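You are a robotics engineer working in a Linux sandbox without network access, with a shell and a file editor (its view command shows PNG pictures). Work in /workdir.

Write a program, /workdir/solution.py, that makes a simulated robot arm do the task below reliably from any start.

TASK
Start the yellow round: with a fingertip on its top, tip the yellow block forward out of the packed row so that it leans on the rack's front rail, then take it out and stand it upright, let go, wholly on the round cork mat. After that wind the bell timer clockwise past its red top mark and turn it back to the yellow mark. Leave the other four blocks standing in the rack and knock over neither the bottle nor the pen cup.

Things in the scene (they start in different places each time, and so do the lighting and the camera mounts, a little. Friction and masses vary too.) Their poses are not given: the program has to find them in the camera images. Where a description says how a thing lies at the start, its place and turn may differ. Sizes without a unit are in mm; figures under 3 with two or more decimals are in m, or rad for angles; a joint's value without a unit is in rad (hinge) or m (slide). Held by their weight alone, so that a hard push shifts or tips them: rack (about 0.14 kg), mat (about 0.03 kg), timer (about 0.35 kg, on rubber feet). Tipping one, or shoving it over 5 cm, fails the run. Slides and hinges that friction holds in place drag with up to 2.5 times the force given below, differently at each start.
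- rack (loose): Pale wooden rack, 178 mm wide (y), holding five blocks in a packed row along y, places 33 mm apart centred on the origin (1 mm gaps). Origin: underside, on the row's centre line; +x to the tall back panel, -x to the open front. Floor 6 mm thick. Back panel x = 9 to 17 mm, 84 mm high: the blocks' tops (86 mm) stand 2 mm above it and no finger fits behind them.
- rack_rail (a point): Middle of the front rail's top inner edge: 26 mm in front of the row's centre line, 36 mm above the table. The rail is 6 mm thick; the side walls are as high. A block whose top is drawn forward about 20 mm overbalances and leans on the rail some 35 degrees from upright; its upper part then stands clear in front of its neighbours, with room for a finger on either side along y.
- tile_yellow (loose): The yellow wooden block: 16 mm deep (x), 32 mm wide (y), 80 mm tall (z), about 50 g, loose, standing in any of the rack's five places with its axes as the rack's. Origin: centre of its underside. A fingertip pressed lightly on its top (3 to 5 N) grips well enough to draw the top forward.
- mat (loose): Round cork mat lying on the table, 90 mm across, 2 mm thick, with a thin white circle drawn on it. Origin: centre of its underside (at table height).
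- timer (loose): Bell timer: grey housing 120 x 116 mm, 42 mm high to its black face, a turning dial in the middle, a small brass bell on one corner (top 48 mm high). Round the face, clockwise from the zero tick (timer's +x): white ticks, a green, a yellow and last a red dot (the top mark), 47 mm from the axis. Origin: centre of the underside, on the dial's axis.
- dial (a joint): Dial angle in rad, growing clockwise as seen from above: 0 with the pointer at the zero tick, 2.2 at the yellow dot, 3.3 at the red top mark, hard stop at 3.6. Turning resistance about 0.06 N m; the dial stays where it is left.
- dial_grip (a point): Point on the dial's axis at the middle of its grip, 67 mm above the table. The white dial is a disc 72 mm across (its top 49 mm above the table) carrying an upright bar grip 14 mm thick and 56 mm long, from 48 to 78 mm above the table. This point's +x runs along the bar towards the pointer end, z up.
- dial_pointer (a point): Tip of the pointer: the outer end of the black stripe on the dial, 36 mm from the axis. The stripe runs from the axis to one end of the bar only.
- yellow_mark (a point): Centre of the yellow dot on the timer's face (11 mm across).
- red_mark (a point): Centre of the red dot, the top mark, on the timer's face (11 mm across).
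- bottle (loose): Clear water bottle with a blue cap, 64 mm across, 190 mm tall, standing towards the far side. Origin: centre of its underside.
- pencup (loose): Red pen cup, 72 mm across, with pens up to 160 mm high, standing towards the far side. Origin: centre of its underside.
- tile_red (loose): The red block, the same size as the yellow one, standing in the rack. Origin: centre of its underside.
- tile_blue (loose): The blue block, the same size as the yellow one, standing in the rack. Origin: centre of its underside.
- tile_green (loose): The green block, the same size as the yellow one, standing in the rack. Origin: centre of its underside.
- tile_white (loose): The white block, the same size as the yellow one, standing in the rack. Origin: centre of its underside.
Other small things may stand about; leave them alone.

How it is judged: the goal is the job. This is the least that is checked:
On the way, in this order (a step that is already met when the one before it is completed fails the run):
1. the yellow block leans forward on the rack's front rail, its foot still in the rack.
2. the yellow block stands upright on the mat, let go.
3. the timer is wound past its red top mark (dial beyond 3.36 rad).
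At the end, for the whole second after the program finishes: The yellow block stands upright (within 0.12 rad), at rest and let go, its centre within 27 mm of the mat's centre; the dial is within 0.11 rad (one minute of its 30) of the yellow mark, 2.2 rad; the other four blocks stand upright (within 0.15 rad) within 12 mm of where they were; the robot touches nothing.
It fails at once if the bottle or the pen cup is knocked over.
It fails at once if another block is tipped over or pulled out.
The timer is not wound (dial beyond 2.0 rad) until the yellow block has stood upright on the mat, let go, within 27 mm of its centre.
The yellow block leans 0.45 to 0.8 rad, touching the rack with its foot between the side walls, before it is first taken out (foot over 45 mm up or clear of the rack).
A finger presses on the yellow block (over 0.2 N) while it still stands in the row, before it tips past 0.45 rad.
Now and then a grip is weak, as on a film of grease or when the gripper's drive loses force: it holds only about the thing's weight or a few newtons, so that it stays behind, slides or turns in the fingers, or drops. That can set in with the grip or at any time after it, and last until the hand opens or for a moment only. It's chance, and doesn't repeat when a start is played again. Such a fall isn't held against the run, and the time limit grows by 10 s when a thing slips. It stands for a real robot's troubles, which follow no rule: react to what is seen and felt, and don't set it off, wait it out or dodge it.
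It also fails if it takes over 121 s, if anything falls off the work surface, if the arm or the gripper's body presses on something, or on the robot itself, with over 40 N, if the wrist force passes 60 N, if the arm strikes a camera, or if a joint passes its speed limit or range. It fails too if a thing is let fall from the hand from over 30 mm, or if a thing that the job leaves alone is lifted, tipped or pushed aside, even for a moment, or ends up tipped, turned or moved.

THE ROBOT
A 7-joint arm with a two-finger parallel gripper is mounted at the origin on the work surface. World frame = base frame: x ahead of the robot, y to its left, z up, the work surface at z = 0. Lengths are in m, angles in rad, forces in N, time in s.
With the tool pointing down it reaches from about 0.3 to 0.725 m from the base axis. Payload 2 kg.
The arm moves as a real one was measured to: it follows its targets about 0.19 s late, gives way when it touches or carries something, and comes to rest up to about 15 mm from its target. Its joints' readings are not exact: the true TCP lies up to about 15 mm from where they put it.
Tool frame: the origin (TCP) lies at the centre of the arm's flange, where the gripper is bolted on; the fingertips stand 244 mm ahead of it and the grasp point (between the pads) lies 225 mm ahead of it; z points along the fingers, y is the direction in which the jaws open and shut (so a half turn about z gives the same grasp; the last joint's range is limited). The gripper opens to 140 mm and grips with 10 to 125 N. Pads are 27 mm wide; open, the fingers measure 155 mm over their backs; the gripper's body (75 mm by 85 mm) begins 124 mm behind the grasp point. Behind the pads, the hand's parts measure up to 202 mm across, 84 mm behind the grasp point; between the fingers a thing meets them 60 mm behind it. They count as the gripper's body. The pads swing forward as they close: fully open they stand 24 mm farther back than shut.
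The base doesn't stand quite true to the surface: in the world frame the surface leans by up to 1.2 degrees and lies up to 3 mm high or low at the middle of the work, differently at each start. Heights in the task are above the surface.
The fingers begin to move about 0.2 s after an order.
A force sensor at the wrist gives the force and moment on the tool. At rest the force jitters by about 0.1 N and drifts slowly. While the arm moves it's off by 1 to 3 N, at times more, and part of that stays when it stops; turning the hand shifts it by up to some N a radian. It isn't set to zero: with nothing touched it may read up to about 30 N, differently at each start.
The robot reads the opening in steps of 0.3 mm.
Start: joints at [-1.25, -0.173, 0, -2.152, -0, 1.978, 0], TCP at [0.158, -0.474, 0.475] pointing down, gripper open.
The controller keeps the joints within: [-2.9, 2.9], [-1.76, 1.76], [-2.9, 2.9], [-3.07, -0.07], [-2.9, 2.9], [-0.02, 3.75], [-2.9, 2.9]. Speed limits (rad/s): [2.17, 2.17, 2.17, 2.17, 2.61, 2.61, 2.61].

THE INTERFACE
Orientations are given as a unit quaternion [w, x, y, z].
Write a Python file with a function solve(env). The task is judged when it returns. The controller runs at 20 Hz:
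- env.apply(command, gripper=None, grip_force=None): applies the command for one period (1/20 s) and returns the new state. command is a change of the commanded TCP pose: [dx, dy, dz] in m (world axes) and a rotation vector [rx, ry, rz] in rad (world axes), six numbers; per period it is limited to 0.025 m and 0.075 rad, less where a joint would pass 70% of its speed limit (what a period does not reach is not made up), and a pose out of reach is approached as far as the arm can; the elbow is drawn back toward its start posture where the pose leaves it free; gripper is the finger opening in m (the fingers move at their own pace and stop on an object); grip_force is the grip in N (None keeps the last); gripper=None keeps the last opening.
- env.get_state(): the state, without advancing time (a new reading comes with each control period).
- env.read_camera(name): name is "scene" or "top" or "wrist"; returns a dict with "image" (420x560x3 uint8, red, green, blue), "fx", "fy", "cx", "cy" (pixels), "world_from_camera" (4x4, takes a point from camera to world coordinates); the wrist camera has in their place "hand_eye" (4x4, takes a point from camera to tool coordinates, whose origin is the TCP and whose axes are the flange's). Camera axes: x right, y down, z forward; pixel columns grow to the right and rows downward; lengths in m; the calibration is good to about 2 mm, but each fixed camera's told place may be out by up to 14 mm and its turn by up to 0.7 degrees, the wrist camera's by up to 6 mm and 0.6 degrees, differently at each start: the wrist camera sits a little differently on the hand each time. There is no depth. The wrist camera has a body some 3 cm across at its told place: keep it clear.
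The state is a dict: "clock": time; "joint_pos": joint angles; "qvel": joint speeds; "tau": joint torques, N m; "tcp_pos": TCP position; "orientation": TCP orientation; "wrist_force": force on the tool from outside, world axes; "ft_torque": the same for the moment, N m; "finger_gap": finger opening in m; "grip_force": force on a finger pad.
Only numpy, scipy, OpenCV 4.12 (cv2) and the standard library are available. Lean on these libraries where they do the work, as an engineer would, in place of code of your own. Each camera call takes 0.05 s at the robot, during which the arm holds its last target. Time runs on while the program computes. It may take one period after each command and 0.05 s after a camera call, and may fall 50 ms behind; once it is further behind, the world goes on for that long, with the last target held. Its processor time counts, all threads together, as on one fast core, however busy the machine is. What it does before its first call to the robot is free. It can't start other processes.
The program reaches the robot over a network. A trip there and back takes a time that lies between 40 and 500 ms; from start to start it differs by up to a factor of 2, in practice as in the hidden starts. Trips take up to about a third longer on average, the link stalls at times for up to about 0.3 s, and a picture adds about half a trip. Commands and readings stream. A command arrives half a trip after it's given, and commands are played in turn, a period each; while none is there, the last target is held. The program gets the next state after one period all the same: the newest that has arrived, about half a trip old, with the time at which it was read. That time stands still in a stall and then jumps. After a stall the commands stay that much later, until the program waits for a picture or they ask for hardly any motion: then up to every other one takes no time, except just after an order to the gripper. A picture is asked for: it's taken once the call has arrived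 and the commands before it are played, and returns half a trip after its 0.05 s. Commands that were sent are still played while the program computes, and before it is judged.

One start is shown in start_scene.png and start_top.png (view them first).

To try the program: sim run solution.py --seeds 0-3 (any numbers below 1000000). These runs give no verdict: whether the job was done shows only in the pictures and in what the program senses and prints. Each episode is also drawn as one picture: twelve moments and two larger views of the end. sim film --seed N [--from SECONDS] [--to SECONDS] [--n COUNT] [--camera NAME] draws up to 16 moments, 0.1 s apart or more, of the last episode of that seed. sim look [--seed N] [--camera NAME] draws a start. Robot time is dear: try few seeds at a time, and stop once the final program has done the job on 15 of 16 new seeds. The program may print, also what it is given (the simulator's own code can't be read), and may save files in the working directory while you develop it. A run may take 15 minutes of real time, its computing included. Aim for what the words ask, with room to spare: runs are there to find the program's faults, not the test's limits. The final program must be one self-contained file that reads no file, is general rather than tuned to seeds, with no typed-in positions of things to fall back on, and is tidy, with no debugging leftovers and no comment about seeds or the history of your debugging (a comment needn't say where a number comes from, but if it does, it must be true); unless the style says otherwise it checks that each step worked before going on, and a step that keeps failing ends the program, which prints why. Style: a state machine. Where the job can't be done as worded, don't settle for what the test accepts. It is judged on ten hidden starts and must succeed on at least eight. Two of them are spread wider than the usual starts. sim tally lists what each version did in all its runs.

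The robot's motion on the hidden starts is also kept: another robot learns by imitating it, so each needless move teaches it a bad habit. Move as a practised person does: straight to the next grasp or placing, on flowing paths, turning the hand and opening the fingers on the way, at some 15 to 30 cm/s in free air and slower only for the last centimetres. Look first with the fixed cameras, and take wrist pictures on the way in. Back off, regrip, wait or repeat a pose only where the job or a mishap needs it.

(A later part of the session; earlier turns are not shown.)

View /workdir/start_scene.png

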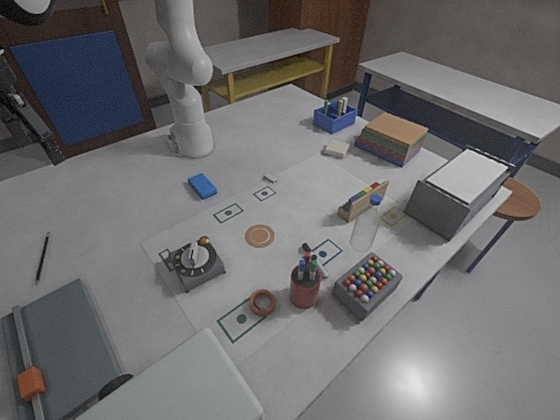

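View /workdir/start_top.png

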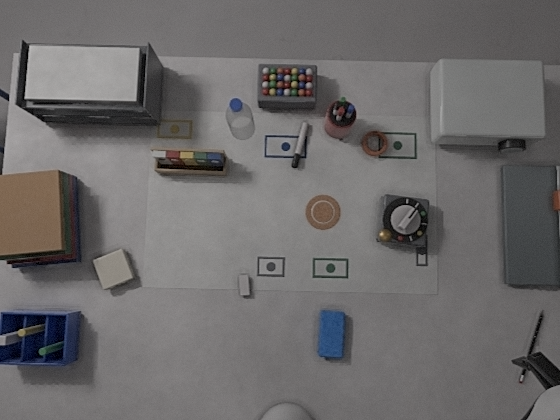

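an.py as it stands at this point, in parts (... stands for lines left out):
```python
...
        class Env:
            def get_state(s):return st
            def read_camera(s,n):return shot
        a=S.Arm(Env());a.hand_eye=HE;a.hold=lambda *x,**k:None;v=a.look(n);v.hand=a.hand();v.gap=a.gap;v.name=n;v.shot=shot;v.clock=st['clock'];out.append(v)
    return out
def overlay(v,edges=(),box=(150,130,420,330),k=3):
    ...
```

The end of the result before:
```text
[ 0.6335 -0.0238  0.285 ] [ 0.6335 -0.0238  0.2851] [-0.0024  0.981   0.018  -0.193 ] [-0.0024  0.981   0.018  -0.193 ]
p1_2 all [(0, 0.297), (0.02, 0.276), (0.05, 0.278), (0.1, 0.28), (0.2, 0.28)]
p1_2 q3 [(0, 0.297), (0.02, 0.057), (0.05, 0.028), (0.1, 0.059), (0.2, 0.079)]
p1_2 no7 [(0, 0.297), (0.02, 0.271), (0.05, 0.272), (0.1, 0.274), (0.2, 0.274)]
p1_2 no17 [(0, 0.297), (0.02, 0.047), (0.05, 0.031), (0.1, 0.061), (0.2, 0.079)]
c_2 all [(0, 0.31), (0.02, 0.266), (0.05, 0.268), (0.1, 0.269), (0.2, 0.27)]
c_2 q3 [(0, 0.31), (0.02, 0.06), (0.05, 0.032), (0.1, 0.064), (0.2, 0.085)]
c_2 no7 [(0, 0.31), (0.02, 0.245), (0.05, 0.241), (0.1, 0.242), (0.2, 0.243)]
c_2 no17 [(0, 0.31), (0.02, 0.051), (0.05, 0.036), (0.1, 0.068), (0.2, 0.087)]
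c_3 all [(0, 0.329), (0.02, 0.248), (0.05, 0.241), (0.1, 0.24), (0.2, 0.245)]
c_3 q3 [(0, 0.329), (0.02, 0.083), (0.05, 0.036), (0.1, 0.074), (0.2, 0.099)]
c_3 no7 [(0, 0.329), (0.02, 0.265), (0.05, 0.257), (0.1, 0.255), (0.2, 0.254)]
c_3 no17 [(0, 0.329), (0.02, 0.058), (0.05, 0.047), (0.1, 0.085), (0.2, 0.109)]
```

```bash
cd /workdir; cat > t8.py <<'E'
from t7 import *
ser=[]
for n,N in(('p1_2',690),('c_2',520),('c_3',240)):
    r=load(n);M=np.array([l[2]['joint_pos'] for l in r['log'][:N]]);idx=np.maximum(np.arange(N)-8,0)
    for p in r['pics']: idx[p[3]:]=np.maximum(idx[p[3]:],p[3]-1)
    for mn,mask in(('q3',np.eye(7)[2]),('q35',np.eye(7)[2]+np.eye(7)[4])):
      for lam in(.003,.05):
        print(n,mn,lam,[(k,round(float(np.sqrt(((sim(r,k,lam,N,mask)[idx]-M)**2).mean())),3)) for k in(.03,.04,.05,.06)])
    ser.append((n,np.arange(N)*.05,M-sim(r,.04,.01,N,np.eye(7)[2])[idx]));ser.append((n,np.arange(N)*.05,M[:,[0,2,4]]))
plot(ser,'m1.png',H=220)
E
python3 t8.py
```

View /workdir/m1.png

```text
p1_2 q3 0.003 [(0.03, 0.026), (0.04, 0.02), (0.05, 0.028), (0.06, 0.037)]
p1_2 q3 0.05 [(0.03, 0.026), (0.04, 0.02), (0.05, 0.028), (0.06, 0.037)]
p1_2 q35 0.003 [(0.03, 0.023), (0.04, 0.02), (0.05, 0.029), (0.06, 0.037)]
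p1_2 q35 0.05 [(0.03, 0.023), (0.04, 0.02), (0.05, 0.029), (0.06, 0.037)]
c_2 q3 0.003 [(0.03, 0.029), (0.04, 0.024), (0.05, 0.032), (0.06, 0.041)]
c_2 q3 0.05 [(0.03, 0.029), (0.04, 0.024), (0.05, 0.032), (0.06, 0.041)]
c_2 q35 0.003 [(0.03, 0.024), (0.04, 0.024), (0.05, 0.034), (0.06, 0.043)]
c_2 q35 0.05 [(0.03, 0.024), (0.04, 0.024), (0.05, 0.034), (0.06, 0.043)]
c_3 q3 0.003 [(0.03, 0.043), (0.04, 0.03), (0.05, 0.036), (0.06, 0.046)]
c_3 q3 0.05 [(0.03, 0.043), (0.04, 0.03), (0.05, 0.036), (0.06, 0.046)]
c_3 q35 0.003 [(0.03, 0.031), (0.04, 0.034), (0.05, 0.048), (0.06, 0.061)]
c_3 q35 0.05 [(0.03, 0.03), (0.04, 0.034), (0.05, 0.048), (0.06, 0.061)]
```

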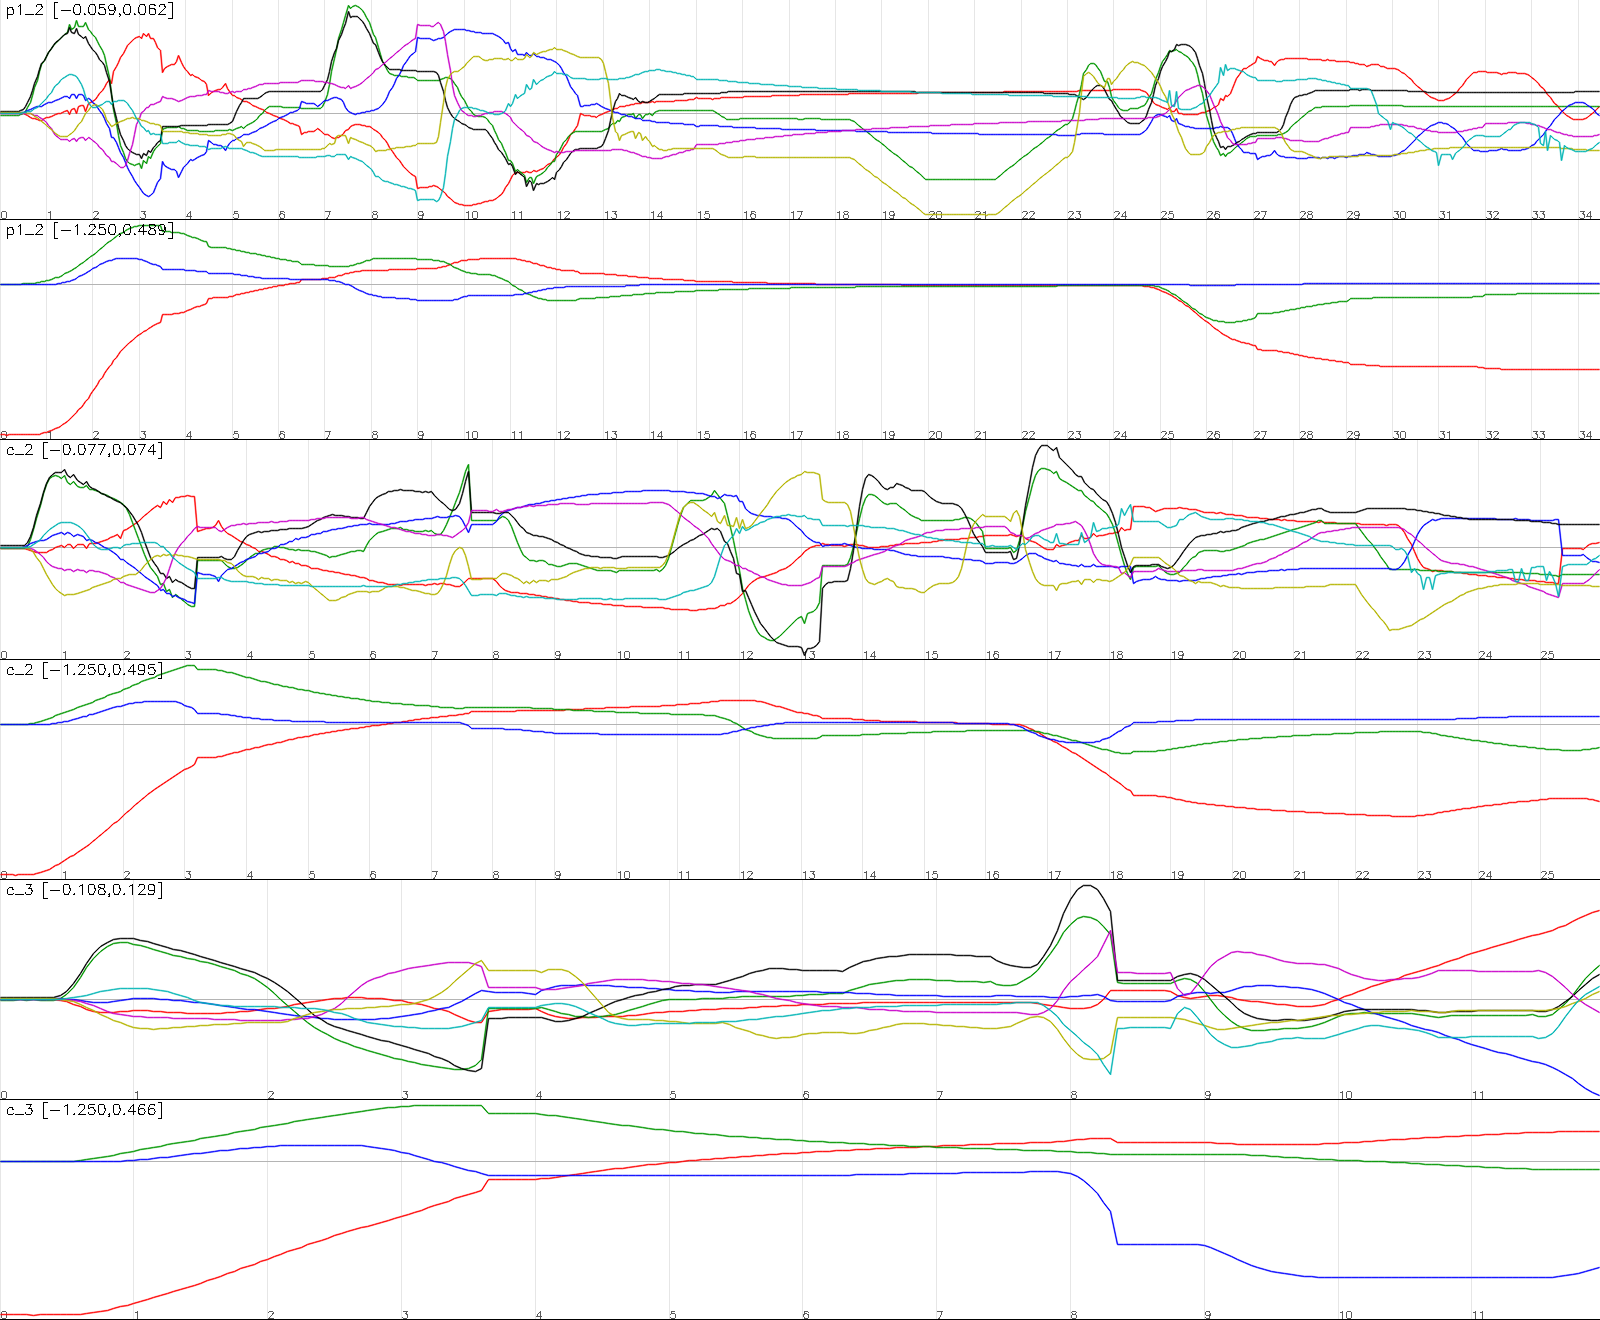

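```bash
cd /workdir; cat > ed.py <<'E'
s=open('/workdir/solution.py').read()
def rep(a,b):
    global s
    assert s.count(a)==1,(s.count(a),a)
    s=s.replace(a,b)
def between(a,b,new):
    global s
    assert s.count(a)==1,(s.count(a),a)
    i=s.index(a);j=s.index(b,i) if b else len(s);s=s[:i]+new+s[j:]
def save(): open('/workdir/solution.py','w').write(s)
E
python3 - <<'E'
from ed import *
rep("TIP = 0.244 ","""LINKS = ((0, 0.333, 0), (0, 0, -1), (0, 0.316, 1), (0.0825, 0, 1), (-0.0825, 0.384, -1), (0, 0, 1),
         (0.088, 0.107, 1))   # offset, length and twist in quarter turns, joint by joint
JOINT_STEP = 0.55 * PERIOD * np.array([2.17, 2.17, 2.17, 2.17, 2.61, 2.61, 2.61])
TIP = 0.244 """)
rep("CORK_HUE = 0.44\n","")
rep("GRASP_DEPTH = 0.027 ","GRASP_DEPTH = 0.026 ")
rep("WOUND, WIND_TO,","BEARING = 10.0                # force down on the dial while it is turned\nWOUND, WIND_TO,")
rep('''    """A white-balanced picture and the pose of its camera."""

    def __init__(self, shot, pose):''','''    """A picture, scaled so that the table is white, and the pose of its camera."""

    def __init__(self, shot, pose, cast=None):''')
rep('''        self.rgb = rgb / np.median(grey, axis=0)
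''','''        white = np.median(grey, axis=0)
        self.cast = white / white.mean() if cast is None else cast
        self.rgb = rgb / (self.cast * white.mean())
''')
rep('''        view = View(self.shoot(camera), self.hand() @ FLANGE @ self.hand_eye)
''','''        view = View(self.shoot(camera), self.hand() @ FLANGE @ self.hand_eye, self.cast)
        self.cast = view.cast
''')
rep("        self.hand_eye = None\n","        self.hand_eye = self.cast = None\n        self.joints = JointModel(self.state[\"joint_pos\"])\n")
between("def rack_edges","def measure_mat",'''def rack_edges(empty_slot=None):
    """Edges of the rack and its blocks that show from above its front."""
    chains = [[[0.009, -0.0885, 0.084], [0.0165, -0.0885, 0.084], [0.0165, 0.0885, 0.084], [0.009, 0.0885, 0.084]],
              [[-0.012, -0.0885, RAIL_TOP], [-0.032, -0.0885, RAIL_TOP], [-0.032, 0.0885, RAIL_TOP],
               [-0.012, 0.0885, RAIL_TOP]],
              [[RAIL_X, -0.08, RAIL_TOP], [RAIL_X, 0.08, RAIL_TOP]], [[-0.032, -0.085, 0], [-0.032, 0.085, 0]]]
    for slot, y in enumerate(SLOTS):
        left, right = np.clip([y + 0.0163, y - 0.0163], -0.0815, 0.0815)
        if slot != empty_slot:
            chains += [[[-0.008, left, 0.05], [-0.008, left, ROW_TOP], [0.008, left, ROW_TOP],
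                        [0.008, right, ROW_TOP], [-0.008, right, ROW_TOP], [-0.008, right, 0.05]],
                       [[-0.008, left, ROW_TOP], [-0.008, right, ROW_TOP]]]
    return np.concatenate([polyline(chain, 0.004) for chain in chains])


def measure_rack(view, guess, reach, empty_slot=None):
    """The rack's pose, sought within reach of the guess by a hand that is square to it, and the agreement."""
    edges = rack_edges(empty_slot)
    smooth, clear = cv2.GaussianBlur(view.rgb, (0, 0), 1.2), cv2.erode(view.clear, np.ones((5, 5)))
    steps = np.arange(-reach, reach + 1e-4, 0.0015)
    shifts = combinations(steps, steps, np.arange(-0.009, 0.01, 0.003))
    lengthwise = np.abs(edges[:, 1, 1]) > 0.9
    score = 0
    for across, chosen in (((0, 1), lengthwise), ((1, 0), ~lengthwise)):
        strength = np.minimum(np.linalg.norm(cv2.Sobel(smooth, -1, *across), axis=-1), 1) * clear
        points = transform(placed(guess), edges[chosen, 0][::3] + shifts[:, None])
        score = score + view.read(strength, view.project(points)).sum(1)
    rough = moved(guess, shifts[score.argmax()])
    return fit_edges(view, lambda x: carried(placed(x), edges), rough, [0.003] * 3 + [0.02, 0.005, 0.005], (4, 3, 2))


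''')
rep("points = transform(placed(guess), edges[chosen, 0][::3] + shifts[:, None])","points = transform(placed(guess), edges[chosen, 0][::3]) + shifts[:, None]")
between("class Yellow:","def cover",'''def typical_colour(view, points):
    """Median warmth and hue of those points that are in view."""
    clear = view.read(view.clear, view.project(points)) > 0.99
    return np.median(warmth_and_hue(view.colours(points[clear] if clear.any() else points)), axis=1)


class Yellow:
    """The yellow block's colour under this light, learnt while it stands in the rack."""

    def __init__(self, view, rack, slot):
        top = combinations([-0.004, 0, 0.004], SLOTS[slot] + np.linspace(-0.011, 0.011, 7), [ROW_TOP])
        rail = combinations([-0.029], np.linspace(-0.08, 0.08, 30), [RAIL_TOP])
        self.warmth, self.hue = typical_colour(view, transform(rack, top))
        self.wood_hue = typical_colour(view, transform(rack, rail))[1]

    def evidence(self, view, mat=None):
        """Per pixel, from -1 to 1, for the block against wood or, given its place, against the cork mat."""
        warmth, hue = warmth_and_hue(cv2.GaussianBlur(view.rgb, (0, 0), 0.7))
        if mat is None:
            border = 0.5 * (self.hue + self.wood_hue)
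        else:
            cork_hue = typical_colour(view, mat + polar(0.038, np.arange(0, 6.2, 0.1), MAT_TOP))[1]
            border = 0.4 * self.hue + 0.6 * min(cork_hue, self.wood_hue + 0.02)
        tests = [(hue - border) / (0.6 * max(self.hue - border, 0.03)), (1.15 - hue) / 0.15,
                 5 * warmth / self.warmth - 2]
        return np.float32(np.clip(np.min(tests, 0), -1, 1) * view.clear)


''')
between("    guesses = combinations(np.arange(-0.012, 0.013, 0.0015), np.arange(-0.015","    over_rail = CORNERS",'''    guesses = combinations([-0.002, 0, 0.002], np.arange(-0.004, 0.0041, 0.001), [0], [0], [0],
                           np.arange(0.01, 0.8, 0.02))
    oddness = 0.1 * np.minimum(np.abs(guesses[:, 5] - LEAN) / 0.1, 1)
''')
rep("yellow.evidence(view, True), lambda","yellow.evidence(view), lambda")
rep("[0.001, 0.002, 0.0005, 0.005, 0.002, 0.005], oddness","[0.001, 0.002, 0.0005, 0.005, 0.002, 0.01], oddness")
rep("def measure_in_hand(view, yellow, hand, held):","def measure_in_hand(view, evidence, hand, held):")
rep("    evidence = yellow.evidence(view, False)\n","")
between("def measure_loose","def top_end_first",'''def fit_blob(view, evidence, pixel, ground):
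    """The frame of a block that stands, lies or is propped at this pixel, and how yellow it looks."""
    ray = view.pose[:3, :3] @ np.r_[(pixel - view.centre) / view.focal, 1]
    found = []
    for turn, lean in [(0, 0), *itertools.product((0, np.pi / 2), (np.pi / 2, 1.2, 0.8))]:
        centred = placed([0, 0, 0, turn]) @ frame(-BLOCK[2] / 2 * UP)
        height = ground - transform(placed([0, 0, 0, 0, 0, lean]) @ centred, CORNERS)[:, 2].min()
        guess = np.r_[view.pose[:3, 3] + ray * (height - view.pose[2, 3]) / ray[2], 0, 0, lean]
        for reach, turns in ((0.016, np.arange(0, 6.2, 0.26)), (0.005, np.arange(-0.14, 0.15, 0.07))):
            shifts = np.linspace(-reach, reach, 5)
            guesses = guess + combinations(shifts, shifts, [0], turns, [0], [0])
            sums = cover(view, evidence, placed(guesses) @ centred)[0]
            guess = guesses[sums.argmax()]
        found.append((sums.max() * (1 if lean in (0, np.pi / 2) else 0.88), guess, centred))
    _, guess, centred = max(found, key=lambda option: option[0])
    shifts = [-0.002, 0, 0.002]
    best, quality = locate_block(view, evidence, lambda x: placed(x) @ centred,
                                 guess + combinations(shifts, shifts, [-0.004, 0, 0.004], [-0.04, 0, 0.04], [0], [0]),
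                                 [0.003, 0.003, 0.002, 0.05, 0.003, 0.005])
    return placed(best) @ centred, quality


def measure_loose(view, evidence, expected, within):
    """The frame of the block if it rests within some distance of the expected place on the table, else None."""
    _, labels, stats, centroids = cv2.connectedComponentsWithStats(
        cv2.morphologyEx(np.uint8(evidence > 0.2), cv2.MORPH_OPEN, np.ones((3, 3))))
    scale = view.focal[0] / np.linalg.norm(view.pose[:3, 3] - expected)
    sizes = stats[:, cv2.CC_STAT_AREA] / scale ** 2
    distances = np.linalg.norm(centroids - view.project(expected), axis=1) / scale
    blobs = [i for i in np.argsort(distances) if i > 0 and 3e-4 < sizes[i] < 6e-3 and distances[i] < within + 0.05]
    for blob in blobs[:4]:
        block, quality = fit_blob(view, evidence, centroids[blob], expected[2])
        covered = cover(view, np.float32(labels == blob), block[None])[0][0] / stats[blob, cv2.CC_STAT_AREA]
        print("   blob", round(sizes[blob] * 1e6), pose_of(block).round(3), round(quality, 2), round(covered, 2))  #DBG
        if quality > 0.35 and covered > 0.7:
            return block
    return None


''')
rep('''class Arm:
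''','''class JointModel:
    """Follows the controller's choice of joint angles, to foresee how fast a step makes the joints go."""

    TWISTS = [frame([offset, 0, 0], Rotation.from_euler("x", twist * np.pi / 2).as_matrix()) @ frame(length * UP)
              for offset, length, twist in LINKS]

    def __init__(self, angles):
        self.angles = np.array(angles)
        self.update()

    def update(self):
        turns = placed(np.c_[np.zeros((7, 3)), self.angles])
        links = np.array(list(itertools.accumulate(self.TWISTS @ turns, np.matmul)))
        self.flange, axes = links[-1], links[:, :3, 2]
        self.jacobian = np.r_[np.cross(axes, self.flange[:3, 3] - links[:, :3, 3]).T, axes.T]
        self.inverse = self.jacobian.T @ np.linalg.inv(self.jacobian @ self.jacobian.T + 1e-4 * np.eye(6))

    def haste(self, start, end):
        """The step between two flange frames, as a share of the largest that the joints should make."""
        return np.abs(self.inverse @ twist_between(start, end) / JOINT_STEP).max()

    def advance(self, flange, measured):
        drift = 0.05 * (measured - self.angles) - 0.04 * self.angles * (np.arange(7) == 2)
        change = drift + self.inverse @ (twist_between(self.flange, flange) - self.jacobian @ drift)
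        self.angles = self.angles + change / max(np.abs(change / JOINT_STEP).max() / 1.3, 1)
        self.update()


class Arm:
''')
rep("def wrap(angle):",'''def twist_between(start, end):
    return np.r_[end[:3, 3] - start[:3, 3], turn_between(start, end)]


def wrap(angle):''')
rep('''        command = np.r_[wanted[:3, 3] - self.sent[:3, 3], turn_between(self.sent, wanted)]
        clock = self.state["clock"]
        self.state = self.env.apply(command, gripper=self.opening, grip_force=self.grip)
''','''        clock = self.state["clock"]
        self.state = self.env.apply(twist_between(self.sent, wanted), gripper=self.opening, grip_force=self.grip)
        self.joints.advance(wanted, self.state["joint_pos"])
''')
rep('''        due, hand = placed(points[np.linalg.norm(points - here, axis=1).argmin()] / WEIGHTS), self.hand()
        error = np.r_[hand[:3, 3] - due[:3, 3], turn_between(due, hand)]
''','''        error = twist_between(placed(points[np.linalg.norm(points - here, axis=1).argmin()] / WEIGHTS), self.hand())
''')
rep('''        for target in convolve1d(samples, window / window.sum(), axis=0, mode="nearest"):
            self.step(target, trimmed)
''','''        samples = convolve1d(samples, window / window.sum(), axis=0, mode="nearest")
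        at = make_interp_spline(np.arange(len(samples) + 1), np.r_[self.target[None], samples], k=1)
        progress = 0.0
        while progress < len(samples):
            ahead = placed(at(min(progress + 1, len(samples)))) @ FLANGE
            progress += 1 / np.clip(self.joints.haste(placed(self.target) @ FLANGE, ahead), 1, 8)
            self.step(at(min(progress, len(samples))), trimmed)
''')
rep("from scipy.ndimage","from scipy.interpolate import make_interp_spline\nfrom scipy.ndimage")
between("def strain(poses):","def hand_spheres",'''def posture(poses):
    """For hand poses: the shoulder-to-wrist distance, the bend of the wrist and, roughly, the last joint."""
    hands = placed(poses)
    axis = hands[..., :3, 2]
    arm = transform(hands, [0, 0, TIP + 0.107]) - 0.333 * UP
    outward = arm - axis * (arm * axis).sum(-1, keepdims=True)
    wrist = arm - 0.088 * outward / np.linalg.norm(outward, axis=-1, keepdims=True)
    reach = np.linalg.norm(wrist, axis=-1)
    upper, fore, crank = np.hypot(0.316, 0.0825), np.hypot(0.384, 0.0825), np.arctan2(0.0825, 0.384)
    fold = np.arccos(np.clip((reach ** 2 + fore ** 2 - upper ** 2) / (2 * reach * fore), -1, 1))
    slope = np.arcsin(wrist[..., 2] / reach) - fold - crank
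    forearm = polar(np.cos(slope), np.arctan2(wrist[..., 1], wrist[..., 0]), np.sin(slope))
    bend = np.arccos(np.clip(-(forearm * axis).sum(-1), -1, 1))
    return reach, bend, np.arctan2(poses[..., 1], poses[..., 0]) - poses[..., 3]


def overturn(poses):
    return np.maximum(np.abs(posture(poses)[2]) - WRIST_RANGE, 0)


''')
between("def awkwardness","def route",'''def awkwardness(poses, gap, posts):
    """Cost of hand poses that come close to other things, strain the arm or straighten its wrist."""
    cramped = np.maximum(0.03 - clearance(poses, hand_spheres(gap), posts), 0)
    reach, bend, _ = posture(moved(poses, 0.03 * UP))
    strain = np.abs(reach - np.clip(reach, *REACH)) + overturn(poses)
    return 100 * (cramped + strain) + 6 * np.maximum(0.55 - bend, 0) ** 2


''')
rep("pose[5] ** 4 + grip[1] ** 2","pose[5] ** 4 + 0.5 * grip[1] ** 2")
rep("100 * np.ptp(np.r_[strain(poses), 0])","100 * overturn(poses).max()")
rep("if strain(path[-1]) > 0.15:","if overturn(path[-1]) > 0.15:")
rep('''        arm.set_jaws(0.0, BLOCK_GRIP)
        self.travel(self.in_rack(0.004, ROW_TOP + 0.06))''','''        arm.set_jaws(0.14)
        self.travel(self.in_rack(0.0, ROW_TOP + 0.085))''')
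rep("measure_rack(view, np.r_[rough, 0, 0])","measure_rack(view, np.r_[rough, 0, 0], 0.003)")
rep('''        rest = arm.lift_force(3)

        def pressing''','''        arm.set_jaws(0.0, BLOCK_GRIP)
        rest = arm.lift_force(1)

        def pressing''')
rep('''lambda: pressing() > 0.5 or arm.lift_force(3) - rest > 6)''','''lambda: pressing() > 0.5 or arm.lift_force(3) - rest > 7)''')
rep('''        legs = [(moved(expected, 0.018 * UP), NEAR), (moved(expected, 0.003 * UP), SLOW),
                (moved(expected, -overrun * UP), creep)]
''','''        legs = [(moved(expected, height * UP), speed)
                for height, speed in ((0.04, 0.12), (0.016, NEAR), (0.003, SLOW), (-overrun, creep))
                if expected[2] + height < self.target[2]]
''')
rep('''        block, lean, quality = measure_in_slot(self.arm.look(), self.yellow, placed(self.rack), self.slot)
        self.say("lean", pose_of(np.linalg.inv(placed(self.rack)) @ block).round(4), round(quality, 2), self.grip)  #DBG
''','''        view = self.arm.look()
        rack, agreement = measure_rack(view, self.rack, 0.015, self.slot)
        rack = rack if agreement > 0.35 else self.rack
        block, lean, quality = measure_in_slot(view, self.yellow, placed(rack), self.slot)
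        self.say("lean", (rack - self.rack).round(4), round(agreement, 2), pose_of(np.linalg.inv(placed(rack)) @ block).round(4), round(quality, 2), np.round(self.grip, 2))  #DBG
''')
rep("if quality < 0.5:\n            self.say(\"the block is not in its slot\")","if quality < 0.3:\n            self.say(\"the block is not in its slot\")")
rep('''        held, quality = measure_in_hand(view, self.yellow, arm.hand(), self.held)
''','''        if agreement > 0.4:
            self.say("mat", (mat - self.mat).round(4), round(agreement, 2))  #DBG
            self.mat = mat
        held, quality = measure_in_hand(view, self.yellow.evidence(view, self.mat), arm.hand(), self.held)
''')
rep('''self.say("mat", (mat - self.mat).round(4), round(agreement, 2), "held",''','''self.say("held",''')
rep('''        if agreement > 0.4:
            self.mat = mat
        turned = np.linalg.norm(turn_between(self.held, held))
        self.held = held
''','''        held = held if quality > 0.3 else self.held
        turned = np.linalg.norm(turn_between(self.held, held))
        self.held = held
''')
rep("0.1 * np.abs(poses[:, 3] - yaw - 0.2)","0.1 * np.abs(poses[:, 3] - yaw)")
between('''        block, quality = measure_loose(view, self.yellow, self.mat[2] + MAT_TOP / 2)
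        self.say("loose", block is not None and pose_of(block).round(3), round(quality, 2), self.mat''','''            self.say("the block is not in view")''','''        block = self.spot_block(view, 0.18)
        if block is None:
''')
rep('''    def check_block(self):
        """See where the loose block is; unless it stands well on the mat, go for it again."""
        arm = self.arm
        view = arm.look()
''','''    def spot_block(self, view, within):
        """The loose block's frame, if it shows this close to where it left the hand."""
        expected = np.r_[self.foot[:2], self.mat[2] + MAT_TOP / 2]
        block = measure_loose(view, self.yellow.evidence(view), expected, within)
        if block is None:
            block = measure_loose(view, self.yellow.evidence(view, self.mat), expected, within)
        return block

    def check_block(self):
        """See where the loose block is; unless it stands well on the mat, go for it again."""
        view = self.arm.look()
''')
rep('''            block, quality = measure_loose(arm.look("top"), self.yellow, 0.0)
            if quality > 0.2:
''','''            block = self.spot_block(arm.look("top"), 0.25)
            if block is not None:
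''')
between('''        block, quality = measure_loose(arm.look(), self.yellow, self.mat[2] + MAT_TOP / 2)''','''    # ---- the timer''','''        self.say("grip", np.round(self.grip, 2), arm.target.round(2))  #DBG
        self.foot = self.block[:3, 3]
        block = self.spot_block(arm.look(), 0.06)
        if block is not None:
            alike = [block @ flip @ placed([0, 0, 0, turn]) for turn in (0, np.pi)
                     for flip in (np.eye(4), frame(BLOCK[2] * UP, DOWNWARD))]
            change = [np.linalg.norm(twist_between(self.block, option) * [10, 10, 10, 1, 1, 1]) for option in alike]
            if min(change) < 0.4:
                self.block = alike[np.argmin(change)]
        return self.grasp_block

''')
between('''        rest, stride = arm.lift_force(8), 0.012 / arm.delay''','''    def turn_dial''','''        self.unloaded = arm.lift_force(8)
        slack = np.clip(twist_between(placed(grasp), arm.hand()) - arm.trim, -SLACK, SLACK)
        for _ in range(8):
            arm.trim = arm.trim + slack / 8
            self.bear_down(0.018 / 8)
            arm.step(grasp, trimmed=0)
        return self.set_dial if self.wound else self.wind_dial

    def bear_down(self, further):
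        """Drive the hand further down; it is drawn a little inwards, as the arm gives way outwards under load."""
        further = np.clip(self.bearing_down + further, 0, 0.034) - self.bearing_down
        direction = -UP - polar(0.35, np.arctan2(self.timer[1], self.timer[0]))
        self.arm.trim = self.arm.trim + np.r_[further * direction, 0, 0, 0]
        self.bearing_down += further

''')
rep('''        gap = arm.gap
        held = arm.follow([(pose, NEAR) for pose in path], lambda: abs(arm.gap - gap) > 0.004, trimmed=0)
''','''        gap, steps = arm.gap, itertools.count()

        def bar_lost():
            if next(steps) > arm.delay:
                self.bear_down(0.0012 * PERIOD * (BEARING - arm.lift_force(4) + self.unloaded))
            return abs(arm.gap - gap) > 0.004

        held = arm.follow([(pose, NEAR) for pose in path], bar_lost, trimmed=0)
''')
between('''        for count in range(6):''','''        arm.release(arm.opening)''','''        stride = self.bearing_down / 6
        for count in range(6):
            if count == 3:
                arm.set_jaws(self.bar_width + SPARE_OPENING)
            self.bear_down(-stride)
            arm.step(arm.target, trimmed=0)
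''')
rep("        self.wound = False\n","        self.unloaded = None        # the force reading before that\n        self.wound = False\n")
rep("ALL_AXES = np.ones(6)\n","SLACK = np.array([0.012, 0.012, 0.008, 0.03, 0.03, 0.02])     # what joint friction can hold the hand off by\nALL_AXES = np.ones(6)\n")
save()
E
sed -i 's/a.hand_eye=HE;/a.hand_eye=HE;a.cast=out[3].cast if len(out)>3 else None;/' an.py
cat > t9.py <<'E'
from t6 import *
import time
def box(T): return np.concatenate([S.carried(T,S.polyline(S.CORNERS[e],.003)) for e in S.EDGES])
ims=[]
for n,rack,slot,dz in RUNS:
    r=load(n);V=views(r);t=time.process_time()
    x,a=S.measure_rack(V[3],rack*[1,1,1,1,0,0],.003);Y=S.Yellow(V[3],S.placed(x),slot)
    print(n,'zerr',round(rack[2]+dz-x[2],4),x,round(a,2),vars(Y),time.process_time()-t);x[2]=rack[2]+dz;t=time.process_time()
    x2,a=S.measure_rack(V[4],x,.015,slot);B,lean,q=S.measure_in_slot(V[4],Y,S.placed(x2),slot)
    print('  ',x2-x,round(a,2),S.pose_of(np.linalg.inv(S.placed(x2))@B),round(q,2),time.process_time()-t)
    ims.append(overlay(V[4],[box(B)],(220,180,350,300),3))
    if n=='c_4':continue
    ks=[k for k,v in enumerate(V) if abs(v.gap-.032)<.003]
    if n=='c_5':
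        x2,a=S.measure_rack(V[6],x,.015,slot);B,lean,q=S.measure_in_slot(V[6],Y,S.placed(x2),slot);print('  ',x2-x,a,lean,q)
    st=[l[2] for l in r['log'] if l[2]['grip_force']>20][1]
    H=S.frame(st['tcp_pos'],Rot.from_quat(st['orientation'],scalar_first=True).as_matrix())@np.linalg.inv(S.FLANGE)
    held=S.placed(S.pose_of(np.linalg.inv(H)@B)*[1,0,1,0,0,1])
    for k in ks:
        m0=(V[ks[0]].hand@held)[:3,3]*[1,1,0];mat,a=S.measure_mat(V[k],m0)
        h2,q=S.measure_in_hand(V[k],Y.evidence(V[k],mat),V[k].hand,held);print('   held',S.pose_of(held),S.pose_of(h2)-S.pose_of(held),round(q,2),mat,round(a,2))
        if k in ks[:2]:ims.append(overlay(V[k],[box(V[k].hand@h2)],(220,180,350,300),3))
    for k in range(ks[-1]+1,ks[-1]+(4 if n=='c_5' else 3 if n=='c_3' else 2)):
        t=time.process_time();B=S.measure_loose(V[k],Y.evidence(V[k]),mat+[0,0,.001],.18);print('     ',time.process_time()-t)
        ims.append(overlay(V[k],[box(B)] if B is not None else [],(220,140,350,260),3))
sheet(ims,'m0.png',5,1.25)
E
python3 t9.py
```

View /workdir/m0.png

```text
b_0 zerr 0.0033 [ 0.5717  0.1202  0.0034 -0.2062 -0.0002  0.009 ] 0.77 {'warmth': np.float32(0.40522206), 'hue': np.float32(0.74579495), 'wood_hue': np.float32(0.42703044)} 0.08617917299999989
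   [-0.0062  0.0109  0.0032 -0.0028  0.0008  0.0099] 0.85 [0.0036 0.0319 0.0108 0.0025 0.0007 0.6458] 0.78 0.17591701299999984
   held [ 0.0097  0.     -0.0449  0.      0.      0.1333] [-0.0047  0.0005 -0.0025  0.0003  0.0003 -0.0382] 0.63 [0.6861 0.1028 0.0064] 0.95
   blob 986 [ 0.675  0.111  0.009  2.955  0.    -0.   ] 0.96 0.88
      0.09106324499999996
b_1 zerr -0.001 [ 0.531   0.1299  0.0032  0.1768  0.0008 -0.0008] 0.74 {'warmth': np.float32(0.36608067), 'hue': np.float32(0.7782002), 'wood_hue': np.float32(0.49083954)} 0.08664566200000001
   [-0.006   0.0054  0.007   0.0052  0.0025  0.0023] 0.61 [ 0.0022 -0.0324  0.0105 -0.0009 -0.0002  0.6314] 0.94 0.21843644399999995
   held [ 0.0213  0.     -0.0379  0.      0.      0.3457] [-0.0015 -0.      0.0001  0.     -0.      0.0108] 0.72 [0.6118 0.0399 0.0044] 0.88
   blob 882 [ 0.622  0.044  0.008  0.008 -0.001  0.024] 0.82 0.95
      0.11238812800000009
b_2 zerr 0.0016 [ 0.4847  0.1202  0.0011 -0.1653  0.0015  0.0061] 0.79 {'warmth': np.float32(0.43687493), 'hue': np.float32(0.6061584), 'wood_hue': np.float32(0.48372084)} 0.06545676499999997
   [-0.0046  0.0037  0.001   0.0013 -0.      0.0058] 0.8 [-0.0007 -0.0338  0.0104  0.0031  0.0008  0.5981] 0.9 0.13271042600000005
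   held [ 0.0098 -0.     -0.0412  0.      0.      0.4589] [ 0.0005 -0.     -0.0007  0.     -0.     -0.0547] 0.68 [ 0.547  -0.0295  0.0007] 0.56
   blob 1427 [ 0.533 -0.032  0.001 -3.025  0.002 -0.   ] 0.51 1.0
      0.09691609600000017
c_2 zerr 0.0013 [ 0.4844  0.1209  0.0015 -0.1666 -0.0013  0.0063] 0.77 {'warmth': np.float32(0.43663454), 'hue': np.float32(0.60733557), 'wood_hue': np.float32(0.4759488)} 0.07022213100000041
   [-0.0039  0.0024  0.0011  0.0023  0.0012  0.0071] 0.81 [-0.0002 -0.0338  0.0104  0.0017  0.0004  0.6114] 0.88 0.13957222699999994
   held [ 0.0307 -0.     -0.0478  0.      0.      0.4718] [-0.0062  0.     -0.0024  0.0002 -0.0001 -0.0813] 0.76 [ 0.5459 -0.0267  0.0023] 0.91
   blob 754 [ 0.552 -0.021 -0.001 -3.121  0.    -0.   ] 0.83 1.03
      0.09638096699999998
c_3 zerr 0.0019 [ 0.612   0.2051 -0.0004  0.021  -0.0047  0.0202] 0.85 {'warmth': np.float32(0.42357528), 'hue': np.float32(0.61488974), 'wood_hue': np.float32(0.5029788)} 0.06077000800000043
   [-0.0061  0.0102  0.0058  0.0208  0.0054  0.0153] 0.94 [ 0.0037 -0.0652  0.0108  0.004  -0.0002  0.6655] 0.83 0.13582145799999967
   held [ 0.0113  0.     -0.0514  0.      0.      0.2152] [-0.0019 -0.0001  0.0002 -0.0002 -0.0001  0.0141] 0.7 [ 0.578   0.0451 -0.0019] 0.93
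   blob 753 [ 0.571  0.054 -0.005  0.411  0.     0.01 ] 0.76 0.99
      0.11073544799999979
   blob 733 [ 0.569  0.055 -0.003 -2.644  0.001  0.   ] 0.21 1.0
      0.09882857599999983
c_4 zerr 0.0017 [ 0.6046  0.2135  0.0023 -0.172  -0.002   0.0064] 0.86 {'warmth': np.float32(0.40374827), 'hue': np.float32(0.6702111), 'wood_hue': np.float32(0.49827924)} 0.06736118099999988
   [-0.0076  0.009   0.0046  0.0056 -0.0006  0.0102] 0.82 [ 0.0039 -0.0667  0.0108 -0.0011 -0.0001  0.6488] 0.82 0.14507360499999944
c_5 zerr 0.001 [ 0.6541  0.2265  0.0041 -0.0967  0.0042  0.0072] 0.8 {'warmth': np.float32(0.35819405), 'hue': np.float32(0.8190038), 'wood_hue': np.float32(0.57939565)} 0.06457137700000004
   [-0.0075  0.0087  0.0049 -0.0003  0.0029  0.0007] 0.87 [ 0.0031 -0.0338  0.0106  0.0018 -0.0001  0.6416] 0.96 0.13621360199999977
   [-0.0163  0.0138 -0.0046 -0.0336  0.0051  0.0025] 0.4238221969042893 0.6318327724642722 0.9828715500507571
   held [-0.0015 -0.     -0.0488  0.      0.      0.0016] [-0.  0. -0.  0.  0.  0.] 0.6 [ 0.6412 -0.0999 -0.0025] 0.85
   held [-0.0015 -0.     -0.0488  0.      0.      0.0016] [-0.0012  0.0003  0.0002 -0.0001  0.0003 -0.0159] 0.57 [ 0.6335 -0.095   0.0037] 0.81
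   held [-0.0015 -0.     -0.0488  0.      0.      0.0016] [-0.0013  0.0005  0.0006 -0.0003  0.0004 -0.0162] 0.45 [ 0.6298 -0.0984 -0.0016] 1.0
   held [-0.0015 -0.     -0.0488  0.      0.      0.0016] [-0. -0.  0.  0.  0.  0.] 0.55 [ 0.6389 -0.107  -0.0047] 0.75
   held [-0.0015 -0.     -0.0488  0.      0.      0.0016] [ 0. -0. -0.  0.  0. -0.] 0.56 [ 0.6379 -0.0964 -0.0011] 0.79
   blob 3468 [ 0.589 -0.159  0.006 -2.224  0.     1.57 ] 0.95 0.99
      0.09374144399999995
   blob 1304 [ 0.607 -0.14   0.015  2.346 -0.801 -0.001] 0.26 0.78
      0.09347386100000055
   blob 3055 [ 0.594 -0.167  0.007 -2.231  0.001  1.572] 0.96 0.95
      0.09417443899999967
```

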